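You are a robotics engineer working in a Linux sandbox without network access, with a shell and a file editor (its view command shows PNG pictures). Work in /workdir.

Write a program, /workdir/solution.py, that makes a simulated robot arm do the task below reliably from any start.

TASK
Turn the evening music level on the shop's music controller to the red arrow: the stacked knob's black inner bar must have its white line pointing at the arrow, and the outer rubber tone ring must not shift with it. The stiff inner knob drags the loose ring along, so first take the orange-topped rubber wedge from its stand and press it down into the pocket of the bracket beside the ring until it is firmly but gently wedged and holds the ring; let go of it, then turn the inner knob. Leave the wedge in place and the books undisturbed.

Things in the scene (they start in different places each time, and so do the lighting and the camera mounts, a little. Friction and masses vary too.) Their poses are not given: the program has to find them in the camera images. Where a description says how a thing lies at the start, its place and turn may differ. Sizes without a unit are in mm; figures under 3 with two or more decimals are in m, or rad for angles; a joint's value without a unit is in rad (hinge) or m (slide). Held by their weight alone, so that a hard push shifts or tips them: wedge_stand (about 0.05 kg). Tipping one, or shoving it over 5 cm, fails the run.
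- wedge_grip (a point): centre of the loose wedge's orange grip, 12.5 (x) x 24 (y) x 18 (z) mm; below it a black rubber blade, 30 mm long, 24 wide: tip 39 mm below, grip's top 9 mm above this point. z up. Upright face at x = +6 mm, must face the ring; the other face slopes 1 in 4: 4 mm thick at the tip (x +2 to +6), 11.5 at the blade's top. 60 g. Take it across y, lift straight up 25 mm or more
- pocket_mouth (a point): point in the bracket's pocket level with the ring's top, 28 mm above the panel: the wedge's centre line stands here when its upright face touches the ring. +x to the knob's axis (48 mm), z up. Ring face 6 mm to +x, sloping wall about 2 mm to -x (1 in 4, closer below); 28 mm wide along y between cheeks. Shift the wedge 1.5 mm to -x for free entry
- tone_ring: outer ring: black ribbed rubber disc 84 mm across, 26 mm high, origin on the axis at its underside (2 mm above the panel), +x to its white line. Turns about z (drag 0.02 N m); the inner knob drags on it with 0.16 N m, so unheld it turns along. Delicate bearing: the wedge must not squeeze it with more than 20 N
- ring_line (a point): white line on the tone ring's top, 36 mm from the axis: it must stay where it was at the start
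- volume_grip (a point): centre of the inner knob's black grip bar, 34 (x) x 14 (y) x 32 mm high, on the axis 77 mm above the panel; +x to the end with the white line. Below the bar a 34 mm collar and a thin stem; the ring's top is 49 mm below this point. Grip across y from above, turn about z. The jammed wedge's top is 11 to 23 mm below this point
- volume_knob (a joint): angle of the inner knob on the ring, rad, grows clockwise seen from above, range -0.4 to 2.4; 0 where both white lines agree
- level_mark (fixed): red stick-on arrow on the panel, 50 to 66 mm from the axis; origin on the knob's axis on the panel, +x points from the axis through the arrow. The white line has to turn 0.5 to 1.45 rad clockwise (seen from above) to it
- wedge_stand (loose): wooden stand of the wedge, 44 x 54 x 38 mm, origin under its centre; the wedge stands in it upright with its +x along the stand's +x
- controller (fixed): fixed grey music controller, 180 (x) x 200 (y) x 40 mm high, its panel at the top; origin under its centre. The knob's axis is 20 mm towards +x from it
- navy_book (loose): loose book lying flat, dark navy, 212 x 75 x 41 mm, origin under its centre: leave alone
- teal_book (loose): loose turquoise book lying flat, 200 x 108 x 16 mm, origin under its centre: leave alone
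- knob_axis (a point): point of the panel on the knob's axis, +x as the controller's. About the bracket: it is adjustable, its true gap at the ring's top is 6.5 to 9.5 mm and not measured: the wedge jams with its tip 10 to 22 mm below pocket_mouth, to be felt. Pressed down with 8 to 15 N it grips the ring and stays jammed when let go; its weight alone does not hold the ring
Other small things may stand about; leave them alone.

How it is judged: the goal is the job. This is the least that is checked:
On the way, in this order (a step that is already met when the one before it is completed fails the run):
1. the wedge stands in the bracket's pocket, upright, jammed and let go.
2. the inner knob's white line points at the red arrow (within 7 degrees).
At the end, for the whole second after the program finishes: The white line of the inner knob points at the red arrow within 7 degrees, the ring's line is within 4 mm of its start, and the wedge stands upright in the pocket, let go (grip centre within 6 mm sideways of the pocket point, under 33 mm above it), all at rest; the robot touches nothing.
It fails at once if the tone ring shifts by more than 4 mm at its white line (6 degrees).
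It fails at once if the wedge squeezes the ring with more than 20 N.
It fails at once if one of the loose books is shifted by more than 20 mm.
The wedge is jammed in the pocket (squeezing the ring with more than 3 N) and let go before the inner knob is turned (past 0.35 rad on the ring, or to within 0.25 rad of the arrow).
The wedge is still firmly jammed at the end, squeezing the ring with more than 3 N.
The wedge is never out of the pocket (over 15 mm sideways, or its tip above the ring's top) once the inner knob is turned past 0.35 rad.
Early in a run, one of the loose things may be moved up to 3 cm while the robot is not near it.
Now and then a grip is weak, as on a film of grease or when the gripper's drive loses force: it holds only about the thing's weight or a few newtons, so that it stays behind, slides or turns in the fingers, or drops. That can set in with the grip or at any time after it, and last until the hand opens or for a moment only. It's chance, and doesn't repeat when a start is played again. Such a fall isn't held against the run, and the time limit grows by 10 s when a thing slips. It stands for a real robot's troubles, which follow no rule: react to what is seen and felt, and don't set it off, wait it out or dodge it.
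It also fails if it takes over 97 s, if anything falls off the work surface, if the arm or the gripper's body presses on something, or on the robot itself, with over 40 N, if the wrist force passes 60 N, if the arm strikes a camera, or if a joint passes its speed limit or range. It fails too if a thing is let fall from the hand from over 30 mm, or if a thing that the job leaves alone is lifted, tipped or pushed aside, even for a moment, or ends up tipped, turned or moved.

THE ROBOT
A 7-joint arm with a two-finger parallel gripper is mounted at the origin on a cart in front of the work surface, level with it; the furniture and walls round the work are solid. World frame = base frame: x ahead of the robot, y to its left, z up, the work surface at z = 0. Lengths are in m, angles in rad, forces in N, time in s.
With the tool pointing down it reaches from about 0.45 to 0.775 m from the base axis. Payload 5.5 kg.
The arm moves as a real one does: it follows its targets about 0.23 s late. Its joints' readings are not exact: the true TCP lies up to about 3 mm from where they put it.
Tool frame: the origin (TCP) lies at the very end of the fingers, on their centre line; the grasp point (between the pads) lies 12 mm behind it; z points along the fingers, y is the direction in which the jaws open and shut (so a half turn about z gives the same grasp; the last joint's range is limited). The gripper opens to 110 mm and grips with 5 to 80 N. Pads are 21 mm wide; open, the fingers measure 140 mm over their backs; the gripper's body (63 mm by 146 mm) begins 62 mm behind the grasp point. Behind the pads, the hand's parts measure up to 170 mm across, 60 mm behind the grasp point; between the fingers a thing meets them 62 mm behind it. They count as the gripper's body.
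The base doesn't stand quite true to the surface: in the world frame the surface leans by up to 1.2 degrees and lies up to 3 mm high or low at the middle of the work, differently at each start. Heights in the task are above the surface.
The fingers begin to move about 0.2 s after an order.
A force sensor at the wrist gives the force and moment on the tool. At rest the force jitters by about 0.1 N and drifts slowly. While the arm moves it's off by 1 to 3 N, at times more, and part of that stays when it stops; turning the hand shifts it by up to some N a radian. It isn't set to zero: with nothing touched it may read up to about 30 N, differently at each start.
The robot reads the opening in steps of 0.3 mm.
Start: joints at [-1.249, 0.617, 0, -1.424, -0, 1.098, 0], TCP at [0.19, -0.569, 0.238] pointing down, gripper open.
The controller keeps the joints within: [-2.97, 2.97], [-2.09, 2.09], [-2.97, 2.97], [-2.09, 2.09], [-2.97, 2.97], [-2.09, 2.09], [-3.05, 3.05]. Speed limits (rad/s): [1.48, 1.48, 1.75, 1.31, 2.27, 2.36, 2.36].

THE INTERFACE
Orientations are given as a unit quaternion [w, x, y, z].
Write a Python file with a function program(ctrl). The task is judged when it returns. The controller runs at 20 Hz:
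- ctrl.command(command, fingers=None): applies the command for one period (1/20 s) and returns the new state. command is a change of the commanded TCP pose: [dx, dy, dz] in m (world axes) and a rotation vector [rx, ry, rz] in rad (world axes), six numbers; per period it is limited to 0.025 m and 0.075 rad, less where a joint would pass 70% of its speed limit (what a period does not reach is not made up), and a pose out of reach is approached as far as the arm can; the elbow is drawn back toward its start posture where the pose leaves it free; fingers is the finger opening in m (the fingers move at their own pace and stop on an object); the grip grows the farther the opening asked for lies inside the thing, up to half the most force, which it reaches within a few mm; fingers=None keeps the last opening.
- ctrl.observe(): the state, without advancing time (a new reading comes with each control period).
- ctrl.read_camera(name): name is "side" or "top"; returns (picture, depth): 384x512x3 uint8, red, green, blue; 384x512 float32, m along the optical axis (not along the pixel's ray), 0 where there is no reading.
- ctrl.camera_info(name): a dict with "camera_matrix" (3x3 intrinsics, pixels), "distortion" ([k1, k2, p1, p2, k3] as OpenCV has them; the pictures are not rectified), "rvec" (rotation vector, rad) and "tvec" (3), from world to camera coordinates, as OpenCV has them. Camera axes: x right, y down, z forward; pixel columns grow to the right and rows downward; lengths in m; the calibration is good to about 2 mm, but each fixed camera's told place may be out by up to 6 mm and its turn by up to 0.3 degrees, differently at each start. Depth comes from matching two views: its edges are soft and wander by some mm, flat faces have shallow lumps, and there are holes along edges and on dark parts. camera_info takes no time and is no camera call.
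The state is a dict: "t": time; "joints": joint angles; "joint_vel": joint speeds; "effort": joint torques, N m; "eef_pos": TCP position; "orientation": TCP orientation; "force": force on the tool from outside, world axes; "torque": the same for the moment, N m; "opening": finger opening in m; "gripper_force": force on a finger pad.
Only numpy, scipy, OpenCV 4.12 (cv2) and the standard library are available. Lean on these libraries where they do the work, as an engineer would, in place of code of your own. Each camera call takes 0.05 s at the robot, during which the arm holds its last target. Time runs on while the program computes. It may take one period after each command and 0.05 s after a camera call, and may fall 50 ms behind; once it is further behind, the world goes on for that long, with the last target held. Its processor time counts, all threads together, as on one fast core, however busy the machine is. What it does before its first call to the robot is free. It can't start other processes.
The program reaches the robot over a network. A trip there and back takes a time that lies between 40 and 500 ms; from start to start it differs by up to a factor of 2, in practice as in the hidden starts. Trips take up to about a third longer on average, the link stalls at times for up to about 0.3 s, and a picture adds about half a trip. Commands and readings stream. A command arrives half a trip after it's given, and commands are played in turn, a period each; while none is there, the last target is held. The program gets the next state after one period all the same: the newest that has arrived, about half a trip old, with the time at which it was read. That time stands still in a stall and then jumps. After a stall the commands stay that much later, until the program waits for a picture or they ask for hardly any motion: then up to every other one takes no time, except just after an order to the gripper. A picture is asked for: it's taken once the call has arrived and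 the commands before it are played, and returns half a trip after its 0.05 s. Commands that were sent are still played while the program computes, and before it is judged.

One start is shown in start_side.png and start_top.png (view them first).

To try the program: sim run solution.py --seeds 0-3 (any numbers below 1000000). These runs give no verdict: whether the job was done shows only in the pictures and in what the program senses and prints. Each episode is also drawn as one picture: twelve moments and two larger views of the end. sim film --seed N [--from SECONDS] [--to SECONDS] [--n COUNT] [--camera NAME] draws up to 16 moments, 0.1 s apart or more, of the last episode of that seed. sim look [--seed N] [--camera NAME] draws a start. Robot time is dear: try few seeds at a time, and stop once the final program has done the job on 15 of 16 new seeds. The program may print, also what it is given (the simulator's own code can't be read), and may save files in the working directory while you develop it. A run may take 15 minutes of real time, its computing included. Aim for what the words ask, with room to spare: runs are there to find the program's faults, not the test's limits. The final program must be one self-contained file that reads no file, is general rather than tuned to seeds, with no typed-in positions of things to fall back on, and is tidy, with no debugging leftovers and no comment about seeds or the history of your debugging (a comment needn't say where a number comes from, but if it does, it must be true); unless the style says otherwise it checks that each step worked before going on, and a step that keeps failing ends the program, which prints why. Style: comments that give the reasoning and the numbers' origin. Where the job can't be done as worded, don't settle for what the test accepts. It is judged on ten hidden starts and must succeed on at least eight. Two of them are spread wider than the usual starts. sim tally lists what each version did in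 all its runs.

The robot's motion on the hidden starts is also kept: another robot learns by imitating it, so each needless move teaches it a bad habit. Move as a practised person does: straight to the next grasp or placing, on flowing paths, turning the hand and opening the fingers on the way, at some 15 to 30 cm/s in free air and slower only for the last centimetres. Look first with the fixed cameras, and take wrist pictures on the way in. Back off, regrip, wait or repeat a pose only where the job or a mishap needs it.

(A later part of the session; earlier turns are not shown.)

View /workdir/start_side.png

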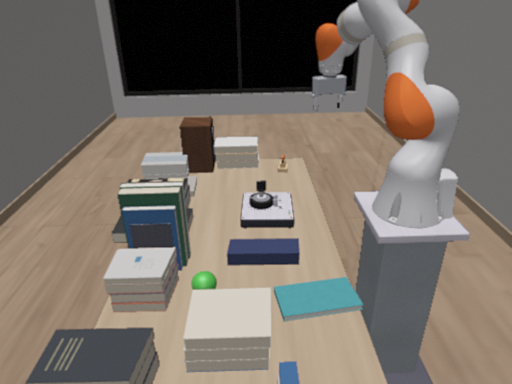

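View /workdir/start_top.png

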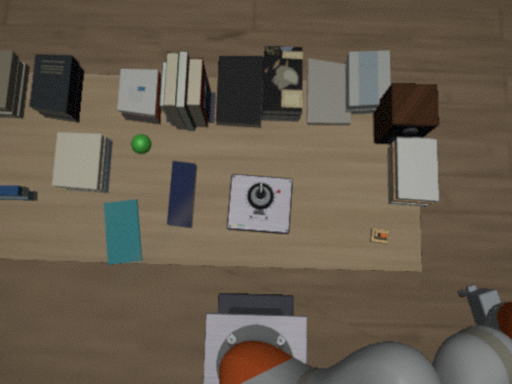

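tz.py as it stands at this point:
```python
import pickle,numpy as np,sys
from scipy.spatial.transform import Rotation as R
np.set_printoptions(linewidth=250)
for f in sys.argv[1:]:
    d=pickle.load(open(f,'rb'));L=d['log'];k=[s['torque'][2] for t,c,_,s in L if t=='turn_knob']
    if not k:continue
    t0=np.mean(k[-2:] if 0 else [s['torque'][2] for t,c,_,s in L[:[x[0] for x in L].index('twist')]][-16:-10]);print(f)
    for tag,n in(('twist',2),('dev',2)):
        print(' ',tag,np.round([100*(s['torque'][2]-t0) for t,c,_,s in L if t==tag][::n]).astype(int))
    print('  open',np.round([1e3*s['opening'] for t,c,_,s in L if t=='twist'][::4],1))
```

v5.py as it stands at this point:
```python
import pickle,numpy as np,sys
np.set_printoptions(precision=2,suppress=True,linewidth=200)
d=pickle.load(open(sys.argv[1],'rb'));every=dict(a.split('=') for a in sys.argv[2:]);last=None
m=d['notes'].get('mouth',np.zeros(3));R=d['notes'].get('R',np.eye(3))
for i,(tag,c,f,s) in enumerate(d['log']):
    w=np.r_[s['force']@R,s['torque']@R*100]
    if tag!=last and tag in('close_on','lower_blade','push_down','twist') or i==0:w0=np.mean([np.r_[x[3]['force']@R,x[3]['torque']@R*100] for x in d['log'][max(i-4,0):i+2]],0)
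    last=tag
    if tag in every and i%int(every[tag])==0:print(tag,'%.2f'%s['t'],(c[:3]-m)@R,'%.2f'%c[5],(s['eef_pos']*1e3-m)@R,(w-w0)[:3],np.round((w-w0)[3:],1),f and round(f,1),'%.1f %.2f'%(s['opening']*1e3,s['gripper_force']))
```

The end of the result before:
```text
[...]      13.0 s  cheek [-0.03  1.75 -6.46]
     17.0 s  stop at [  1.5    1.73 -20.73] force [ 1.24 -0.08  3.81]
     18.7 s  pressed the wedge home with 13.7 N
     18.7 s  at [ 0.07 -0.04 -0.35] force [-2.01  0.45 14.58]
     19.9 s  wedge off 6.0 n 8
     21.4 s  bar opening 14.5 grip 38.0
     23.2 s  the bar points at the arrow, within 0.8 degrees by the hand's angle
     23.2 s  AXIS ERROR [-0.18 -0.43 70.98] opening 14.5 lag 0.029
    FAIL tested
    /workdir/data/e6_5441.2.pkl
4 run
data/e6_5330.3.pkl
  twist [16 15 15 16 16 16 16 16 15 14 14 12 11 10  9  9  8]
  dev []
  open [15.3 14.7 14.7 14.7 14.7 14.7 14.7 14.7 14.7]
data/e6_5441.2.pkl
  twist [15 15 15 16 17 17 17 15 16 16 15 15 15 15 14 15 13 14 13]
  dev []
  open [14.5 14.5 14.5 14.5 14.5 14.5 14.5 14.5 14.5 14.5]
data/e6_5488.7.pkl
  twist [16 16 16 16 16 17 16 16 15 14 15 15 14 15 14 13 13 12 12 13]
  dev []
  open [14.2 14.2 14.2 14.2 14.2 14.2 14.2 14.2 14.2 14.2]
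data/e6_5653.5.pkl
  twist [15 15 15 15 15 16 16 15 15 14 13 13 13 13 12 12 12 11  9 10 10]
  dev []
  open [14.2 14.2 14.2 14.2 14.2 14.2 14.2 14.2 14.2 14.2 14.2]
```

```bash
cd /workdir; sed -i "s/('dev',2)/('turn_knob',2)/" tz.py; python3 tz.py data/e6* | grep -e pkl -e turn_knob; python3 v5.py data/e6_5330.3.pkl lower_blade=5 regrip=2 push_down=1 press_wedge=2;  python3 v5.py data/e6_5653.5.pkl lower_blade=3 push_down=2 press_wedge=2
```

```text
data/e6_5330.3.pkl
  turn_knob [ 2  2  2  2  2  2  1  2  1  0  8  7  8  9  9  8  8  6  6  5  3  2  1  0 -2 -3 -3 -4 -4 -4 -5 -4 -6 -5 -5 -3  5  0 -1  5 -2  4  1 -3  5 -3 -5 -3 -8]
data/e6_5441.2.pkl
  turn_knob [ 0  0  1  1  1  1  1  1  0  1 13 14 14 14 15 16 15 16 15 16 15 16 15 16 15 15 15 15 16 16 15 16 16 16 16 15 27 21 26 22 24 23 24 23 23 25 26 24 24]
data/e6_5488.7.pkl
  turn_knob [-1  1  0  1  1  1  1  0  0 -1 13 12 13 13 14 14 14 13 13 13 14 15 15 13 13 14 14 14 14 14 14 14 15 15 27 20 27 21 28 22 29 23 28 24 23 20 16 26]
data/e6_5653.5.pkl
  turn_knob [ 2  0  1  0  0  0  1  0  0  0 10  9 11 10 11 11 11 11 11 11 11 12 11 10 12 12 11 11 12 12 12 13 12 13 14 13 14 16 15 15 16 16 16 14 15 16]
lower_blade 11.18 [-0.  0.  4.] 1.47 [-0.08  0.02  5.82] [ 0.09  0.1  -0.11] [ 0.8 -0.2 -0.2] 23.8 23.6 40.00
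lower_blade 11.43 [-0.  -0.   3.1] 1.47 [-0.03  0.01  4.23] [-0.13 -0.08 -0.14] [-1.  -0.4 -0.8] 23.8 23.9 7.10
lower_blade 11.68 [ 0.   -0.    1.96] 1.47 [-0.01  0.    3.83] [-0.04 -0.39 -0.15] [-0.2 -1.6  0.2] 23.8 23.9 7.10
lower_blade 11.94 [0.   0.   0.94] 1.47 [-0.02  0.01  2.65] [ 0.12 -0.35 -0.05] [ 0.3 -0.   0.3] 23.8 23.9 7.10
lower_blade 12.18 [ 0.    0.   -0.08] 1.47 [-0.02  0.    1.72] [ 0.09 -0.11  0.  ] [ 0.4 -0.7  0.4] 23.8 23.9 7.10
lower_blade 12.44 [-0.    0.   -1.16] 1.47 [-0.02  0.    0.6 ] [ 0.1  -0.27  0.3 ] [ 0.6 -1.  -0.1] 23.8 23.9 7.10
lower_blade 12.68 [-0.   0.  -2.2] 1.47 [-0.01  0.01 -0.37] [-0.02  0.14  0.42] [ 0.1 -0.4 -0.4] 23.8 23.9 7.10
lower_blade 12.93 [-0.   -0.   -3.23] 1.47 [-0.02  0.   -1.44] [0.26 0.23 0.2 ] [ 0.4 -0.3 -0.2] 23.8 23.9 7.10
lower_blade 13.19 [-0.  -0.  -4.3] 1.47 [-0.02  0.   -2.51] [-0.08  0.09  0.02] [ 0.2 -1.1 -0.1] 23.8 23.9 7.10
lower_blade 13.43 [-0.   0.5 -5.3] 1.47 [-0.02  0.   -3.51] [0.05 0.12 0.14] [ 0.4 -0.8 -0.6] 23.8 23.9 7.10
lower_blade 13.69 [-0.    1.31 -6.35] 1.47 [-0.02  0.07 -4.58] [ 0.3  -0.08 -0.12] [ 0.3 -0.8 -0. ] 23.8 23.9 7.10
lower_blade 13.94 [ 0.    1.97 -6.5 ] 1.47 [-0.02  0.87 -5.64] [ 0.11  0.26 -0.4 ] [ 0.2 -1.4 -0.6] 23.8 23.9 7.10
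lower_blade 14.18 [ 0.    2.64 -6.5 ] 1.47 [-0.02  1.44 -6.34] [ 0.55 -0.17  0.28] [-0.5 -0.8  0.2] 23.8 23.9 7.10
lower_blade 14.44 [ 0.    3.35 -6.5 ] 1.47 [-0.02  2.18 -6.5 ] [-0.16  0.22 -0.53] [ 1.1 -1.3 -0.6] 23.8 23.9 7.10
lower_blade 14.69 [ 0.    2.39 -7.1 ] 1.47 [ 0.04  2.6  -6.47] [ 0.36 -3.43  0.66] [-76.4  -7.3   1.5] 23.8 23.9 6.98
lower_blade 14.94 [ 0.01  2.39 -8.43] 1.47 [ 0.07  2.65 -6.52] [-0.12 -2.18  1.16] [-52.1  -1.6   0.4] 23.8 23.9 6.73
lower_blade 15.18 [ 0.01  2.39 -9.34] 1.47 [-0.    2.45 -7.56] [-0.06 -0.41 -0.17] [-4.2 -0.6  0.2] 23.8 23.9 6.71
lower_blade 15.44 [  0.01   2.39 -10.4 ] 1.47 [ 0.02  2.39 -8.58] [ 0.48 -0.21  0.46] [-0.4 -7.3  0.3] 23.8 23.9 6.70
lower_blade 15.68 [  0.23   2.39 -11.42] 1.47 [ 0.08  2.38 -9.6 ] [0.79 0.12 0.39] [ -1.1 -19.7   0.7] 23.8 23.9 6.67
lower_blade 15.94 [  0.5    2.39 -12.41] 1.47 [  0.22   2.38 -10.62] [ 1.34 -0.09  1.1 ] [ -1.3 -28.8   1.1] 23.8 23.9 6.65
lower_blade 16.18 [  0.78   2.39 -13.43] 1.47 [  0.45   2.37 -11.59] [1.06 0.21 1.23] [ -1.8 -29.5   1.7] 23.8 23.9 6.65
lower_blade 16.44 [  1.05   2.39 -14.4 ] 1.47 [  0.73   2.37 -12.63] [ 1.2  -0.04  1.26] [ -1.8 -29.2   0.7] 23.8 23.9 6.65
lower_blade 16.69 [  1.34   2.39 -15.43] 1.47 [  1.     2.37 -13.63] [ 1.26 -0.15  1.48] [ -2.4 -27.6   1.1] 23.8 23.9 6.65
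lower_blade 16.94 [  1.61   2.39 -16.45] 1.47 [  1.27   2.37 -14.65] [ 1.16 -0.06  1.43] [ -2.8 -25.8   1.1] 23.8 23.9 6.65
lower_blade 17.18 [  1.89   2.39 -17.46] 1.47 [  1.53   2.37 -15.63] [1.06 0.21 1.01] [ -2.7 -25.1   0.5] 23.8 23.9 6.66
lower_blade 17.44 [  2.16   2.39 -18.44] 1.47 [  1.8    2.37 -16.67] [ 0.89 -0.08  1.6 ] [ -3.4 -20.9   1.3] 23.8 23.9 6.65
regrip 17.64 [  2.27   2.39 -17.53] 1.47 [  2.01   2.38 -17.36] [-1.04  0.72  7.74] [ 8.2 23.5  3.8] 25.5 23.9 6.56
regrip 17.74 [  2.27   2.39 -17.53] 1.47 [  2.09   2.39 -17.71] [-1.92  1.36  8.86] [13.6 47.1  0.1] 25.5 23.9 5.35
regrip 17.84 [  2.27   2.39 -17.53] 1.47 [  2.14   2.38 -18.01] [-2.41  1.1  10.37] [12.2 59.2  1.1] 25.5 23.9 5.86
regrip 17.94 [  2.27   2.39 -17.53] 1.47 [  2.12   2.39 -17.92] [-1.8   0.44  2.81] [ 3.1 40.6  1.7] 23.4 23.9 5.84
regrip 18.04 [  2.27   2.39 -17.53] 1.47 [  2.18   2.38 -17.8 ] [0.18 0.41 0.43] [ 0.1 -1.2 -0.7] 23.4 24.7 0.00
regrip 18.13 [  2.27   2.39 -17.53] 1.47 [  2.25   2.39 -17.66] [0.06 0.35 0.57] [ 0.4  0.1 -0. ] 23.4 25.3 0.00
regrip 18.23 [  2.27   2.39 -17.53] 1.47 [  2.25   2.39 -17.59] [0.03 0.12 0.61] [ 0.4 -0.2 -0.5] 23.4 25.6 0.00
regrip 18.34 [  2.27   2.39 -17.53] 1.47 [  2.26   2.41 -17.55] [0.28 0.44 0.3 ] [ 4.8 -1.7  0.8] 23.4 23.9 17.11
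regrip 18.44 [  2.27   2.39 -17.53] 1.47 [  2.26   2.41 -17.55] [0.19 0.43 0.16] [ 5.  -2.7 -0.1] 23.4 23.9 19.35
push_down 18.54 [  2.23   2.4  -17.68] 1.47 [  2.25   2.41 -17.55] [ 0.08 -0.03 -0.12] [ 0.2 -0.1  0.3] 23.4 23.9 19.35
push_down 18.59 [  2.19   2.41 -17.83] 1.47 [  2.25   2.41 -17.55] [-0.04 -0.04 -0.22] [-0.4 -1.7 -0. ] 23.4 23.9 19.35
push_down 18.64 [  2.15   2.42 -17.98] 1.47 [  2.25   2.41 -17.55] [ 0.11 -0.17 -0.11] [-0.3 -1.2  1. ] 23.4 23.9 19.35
push_down 18.69 [  2.12   2.42 -18.13] 1.47 [  2.25   2.41 -17.55] [ 0.18 -0.17 -0.36] [ 0.2 -1.6  1. ] 23.4 23.9 19.35
push_down 18.74 [  2.08   2.43 -18.28] 1.47 [  2.25   2.41 -17.55] [-0.02 -0.   -0.22] [-0.6 -1.3 -0.5] 23.4 23.9 19.35
push_down 18.78 [  2.04   2.44 -18.43] 1.47 [  2.25   2.41 -17.56] [-0.21 -0.09  0.11] [-0.9  0.3 -0.4] 23.4 23.9 19.35
push_down 18.84 [  2.04   2.44 -18.44] 1.47 [  2.26   2.41 -17.57] [-0.3   0.04  1.77] [ 0.6  5.1 -0.4] 23.4 23.9 19.35
push_down 18.88 [  2.04   2.45 -18.44] 1.47 [  2.28   2.4  -17.59] [-0.27 -0.12  3.4 ] [-0.1  7.6  0.2] 23.4 23.9 19.36
push_down 18.94 [  2.03   2.45 -18.45] 1.47 [  2.29   2.4  -17.62] [-0.73 -0.11  6.67] [ 2.7 17.2  0.4] 23.4 23.9 19.36
push_down 18.98 [  2.03   2.45 -18.45] 1.47 [  2.3    2.39 -17.65] [-1.12  0.01  8.25] [ 2.8 26.6  0.8] 23.4 23.9 19.36
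push_down 19.04 [  2.02   2.45 -18.46] 1.47 [  2.3    2.38 -17.72] [-1.46 -0.14 11.01] [ 3.6 36.2  0.1] 23.4 23.9 19.37
push_down 19.08 [  2.02   2.45 -18.46] 1.47 [  2.3    2.39 -17.76] [-1.7  -0.02 13.01] [ 5.1 43.8 -0.4] 23.4 23.9 19.37
push_down 19.14 [  2.01   2.45 -18.47] 1.47 [  2.31   2.38 -17.83] [-1.73 -0.17 14.22] [ 4.8 46.1 -0.5] 23.4 23.9 19.37
push_down 19.18 [  2.     2.45 -18.47] 1.47 [  2.31   2.38 -17.86] [-2.25 -0.04 15.82] [ 5.3 52.2 -0.5] 23.4 23.9 19.37
press_wedge 19.24 [  2.     2.45 -18.47] 1.47 [  2.32   2.37 -17.91] [-1.63  0.1  15.72] [ 3.7 47.1 -0. ] 42.0 23.9 19.37
press_wedge 19.33 [  2.     2.45 -18.47] 1.47 [  2.32   2.37 -17.94] [-2.04 -0.1  16.89] [ 4.4 52.8 -0.3] 42.0 23.9 19.37
press_wedge 19.44 [  2.     2.45 -18.47] 1.47 [  2.32   2.37 -17.95] [-1.94  0.1  17.45] [ 5.  54.9  0.6] 42.0 23.9 19.38
lower_blade 11.56 [-0. -0.  4.] 1.01 [-0.11  0.03  4.96] [-0.38  0.31  0.53] [ 1.2 -0.6  0.3] 23.8 23.6 24.28
lower_blade 11.71 [0.  0.  3.4] 1.01 [-0.05 -0.01  4.26] [-0.24  0.3   0.68] [ 0.2 -1.2 -0.4] 23.8 23.9 6.15
lower_blade 11.86 [0.  0.  2.5] 1.01 [-0.03 -0.    4.05] [-0.19  0.48  0.66] [-0.9 -1.8  0. ] 23.8 23.9 6.15
lower_blade 12.01 [ 0.   -0.    1.88] 1.01 [-0.01  0.    3.73] [0.01 0.09 0.18] [ 0.2 -1.5 -0.4] 23.8 23.9 6.15
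lower_blade 12.16 [ 0.  -0.   1.3] 1.01 [-0.03 -0.    3.05] [-0.12  0.53  0.3 ] [-0.1 -2.2 -0.4] 23.8 23.9 6.15
lower_blade 12.31 [ 0.   -0.    0.55] 1.01 [-0.03 -0.    2.34] [-0.36  0.43  0.54] [ 0.4 -1.1 -0.1] 23.8 23.9 6.15
lower_blade 12.46 [ 0.    0.   -0.07] 1.01 [-0.03 -0.    1.72] [-0.64  0.55  0.5 ] [ 0.2 -0.3 -0.8] 23.8 23.9 6.15
lower_blade 12.61 [ 0.   -0.   -0.72] 1.01 [-0.03 -0.    1.05] [-0.32  0.67  0.61] [ 1.1 -1.7 -0.5] 23.8 23.9 6.15
lower_blade 12.76 [ 0.  -0.  -1.4] 1.01 [-0.03 -0.    0.38] [-0.26  0.43  0.69] [ 0.5 -1.3 -0.5] 23.8 23.9 6.15
lower_blade 12.91 [ 0.    0.   -2.04] 1.01 [-0.02 -0.   -0.26] [-0.11  0.28  0.43] [ 0.3 -1.3 -0.6] 23.8 23.9 6.15
lower_blade 13.06 [ 0.  -0.  -2.7] 1.01 [-0.03 -0.   -0.92] [-0.01  0.34  0.58] [-0.8 -2.3  0. ] 23.8 23.9 6.15
lower_blade 13.21 [ 0.   -0.   -3.36] 1.01 [-0.02 -0.01 -1.58] [0.   0.26 0.68] [-0.3 -0.5 -0.1] 23.8 23.9 6.15
lower_blade 13.36 [ 0.   -0.   -4.02] 1.01 [-0.02 -0.01 -2.23] [-0.24  0.26  0.51] [-0.4 -0.6 -0.1] 23.8 23.9 6.15
lower_blade 13.51 [ 0.   -0.   -4.67] 1.01 [-0.03 -0.   -2.9 ] [-0.58  0.5   0.51] [-0.6 -0.9 -0.1] 23.8 23.9 6.15
lower_blade 13.66 [-0.    0.5  -5.34] 1.01 [-0.03 -0.   -3.55] [-0.21  0.08  0.49] [-0.9 -1.1  0.2] 23.8 23.9 6.15
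lower_blade 13.81 [-0.    1.25 -5.99] 1.01 [-0.03 -0.   -4.21] [-0.48  0.12  0.58] [-0.8 -1.9 -0.1] 23.8 23.9 6.15
lower_blade 13.96 [ 0.    1.39 -6.5 ] 1.01 [-0.01  0.21 -4.86] [-0.76  0.06  1.2 ] [-1.9 -5.   0.2] 23.8 23.9 6.16
lower_blade 14.11 [ 0.    1.85 -6.5 ] 1.01 [ 0.02  0.74 -5.5 ] [0.08 0.35 1.25] [ -5.  -11.5  -0.2] 23.8 23.9 6.18
lower_blade 14.26 [ 0.01  2.33 -6.5 ] 1.01 [ 0.05  1.14 -6.07] [ 0.38 -0.02  1.03] [ -6.6 -17.    0.4] 23.8 23.9 6.20
lower_blade 14.41 [ 0.02  2.67 -6.5 ] 1.01 [ 0.07  1.5  -6.35] [ 0.64 -0.28  1.09] [-13.8 -21.1   1.2] 23.8 23.9 6.23
lower_blade 14.56 [ 0.18  1.5  -7.1 ] 1.01 [ 0.07  1.93 -6.46] [ 0.66 -0.53  0.94] [-14.8 -22.4   0.6] 23.8 23.9 6.22
lower_blade 14.71 [ 0.42  1.5  -8.  ] 1.01 [ 0.08  2.21 -6.49] [ 0.64 -0.02  0.75] [ -9.1 -21.1   1. ] 23.8 23.9 6.17
lower_blade 14.86 [ 0.58  1.5  -8.59] 1.01 [ 0.18  1.86 -6.73] [0.48 0.4  1.2 ] [  7.3 -21.2   0.1] 23.8 23.9 6.13
lower_blade 15.01 [ 0.72  1.5  -9.15] 1.01 [ 0.35  1.62 -7.39] [0.38 0.21 1.31] [  2.2 -21.3   0.3] 23.8 23.9 6.15
lower_blade 15.16 [ 0.92  1.5  -9.89] 1.01 [ 0.53  1.57 -8.1 ] [0.24 0.41 1.31] [  1.5 -19.5   0.2] 23.8 23.9 6.15
lower_blade 15.31 [  1.08   1.5  -10.49] 1.01 [ 0.68  1.53 -8.69] [0.35 0.21 1.3 ] [ -0.8 -20.2   0.8] 23.8 23.9 6.16
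lower_blade 15.46 [  1.25   1.5  -11.12] 1.01 [ 0.85  1.51 -9.34] [0.62 0.53 1.54] [ -0.1 -18.9   0.1] 23.8 23.9 6.16
lower_blade 15.61 [  1.42   1.5  -11.78] 1.01 [ 1.03  1.5  -9.99] [0.68 0.11 1.23] [ -0.6 -19.8   0.8] 23.8 23.9 6.16
lower_blade 15.76 [  1.59   1.5  -12.41] 1.01 [  1.19   1.51 -10.62] [1.1  0.55 1.29] [  0.7 -19.9   0.6] 23.8 23.9 6.16
lower_blade 15.91 [  1.76   1.5  -13.05] 1.01 [  1.36   1.51 -11.27] [0.46 0.8  1.02] [  0.3 -18.3  -0.1] 23.8 23.9 6.16
lower_blade 16.06 [  1.93   1.5  -13.69] 1.01 [  1.53   1.52 -11.88] [0.21 0.45 3.25] [-0.1 -4.5  0.8] 23.8 23.9 6.19
push_down 17.11 [  1.85   1.48 -12.68] 1.01 [  1.91   1.5  -12.41] [-0.05 -0.03  0.  ] [-1.3 -0.2  0.5] 23.4 23.9 18.85
push_down 17.21 [  1.78   1.46 -12.98] 1.01 [  1.92   1.5  -12.4 ] [ 0.15 -0.07 -0.3 ] [-2.3 -1.9 -0.1] 23.4 23.9 18.85
push_down 17.31 [  1.7    1.45 -13.28] 1.01 [  1.91   1.49 -12.42] [-0.23 -0.18  0.49] [-2.7  2.   0.3] 23.4 23.9 18.85
push_down 17.41 [  1.7    1.45 -13.29] 1.01 [  1.94   1.5  -12.46] [-0.12 -0.13  3.84] [-4.4  8.   0.3] 23.4 23.9 18.86
push_down 17.51 [  1.69   1.45 -13.3 ] 1.01 [  1.95   1.5  -12.55] [-0.65 -0.65  7.33] [-7.7 22.7  0.9] 23.4 23.9 18.87
push_down 17.61 [  1.68   1.45 -13.31] 1.01 [  1.95   1.5  -12.66] [-1.45 -0.42 11.36] [-9.8 36.8  1.1] 23.4 23.9 18.88
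push_down 17.71 [  1.66   1.44 -13.32] 1.01 [  1.97   1.5  -12.72] [-1.81 -0.94 13.61] [-12.8  47.7   1.2] 23.4 23.9 18.88
push_down 17.81 [  1.64   1.44 -13.33] 1.01 [  1.97   1.5  -12.78] [-1.62 -0.61 14.12] [-11.3  45.    0.7] 23.4 23.9 18.88
press_wedge 17.91 [  1.64   1.44 -13.33] 1.01 [  1.97   1.5  -12.8 ] [-1.73 -0.68 14.68] [-12.1  47.1   0.9] 42.0 23.9 18.88
press_wedge 18.01 [  1.64   1.44 -13.33] 1.01 [  1.97   1.5  -12.82] [-1.58 -0.72 15.1 ] [-12.3  45.2   1.4] 42.0 23.9 18.89
press_wedge 18.11 [  1.64   1.44 -13.33] 1.01 [  1.96   1.5  -12.82] [-1.51 -0.64 15.3 ] [-12.6  45.4   1.6] 42.0 23.9 18.89
```

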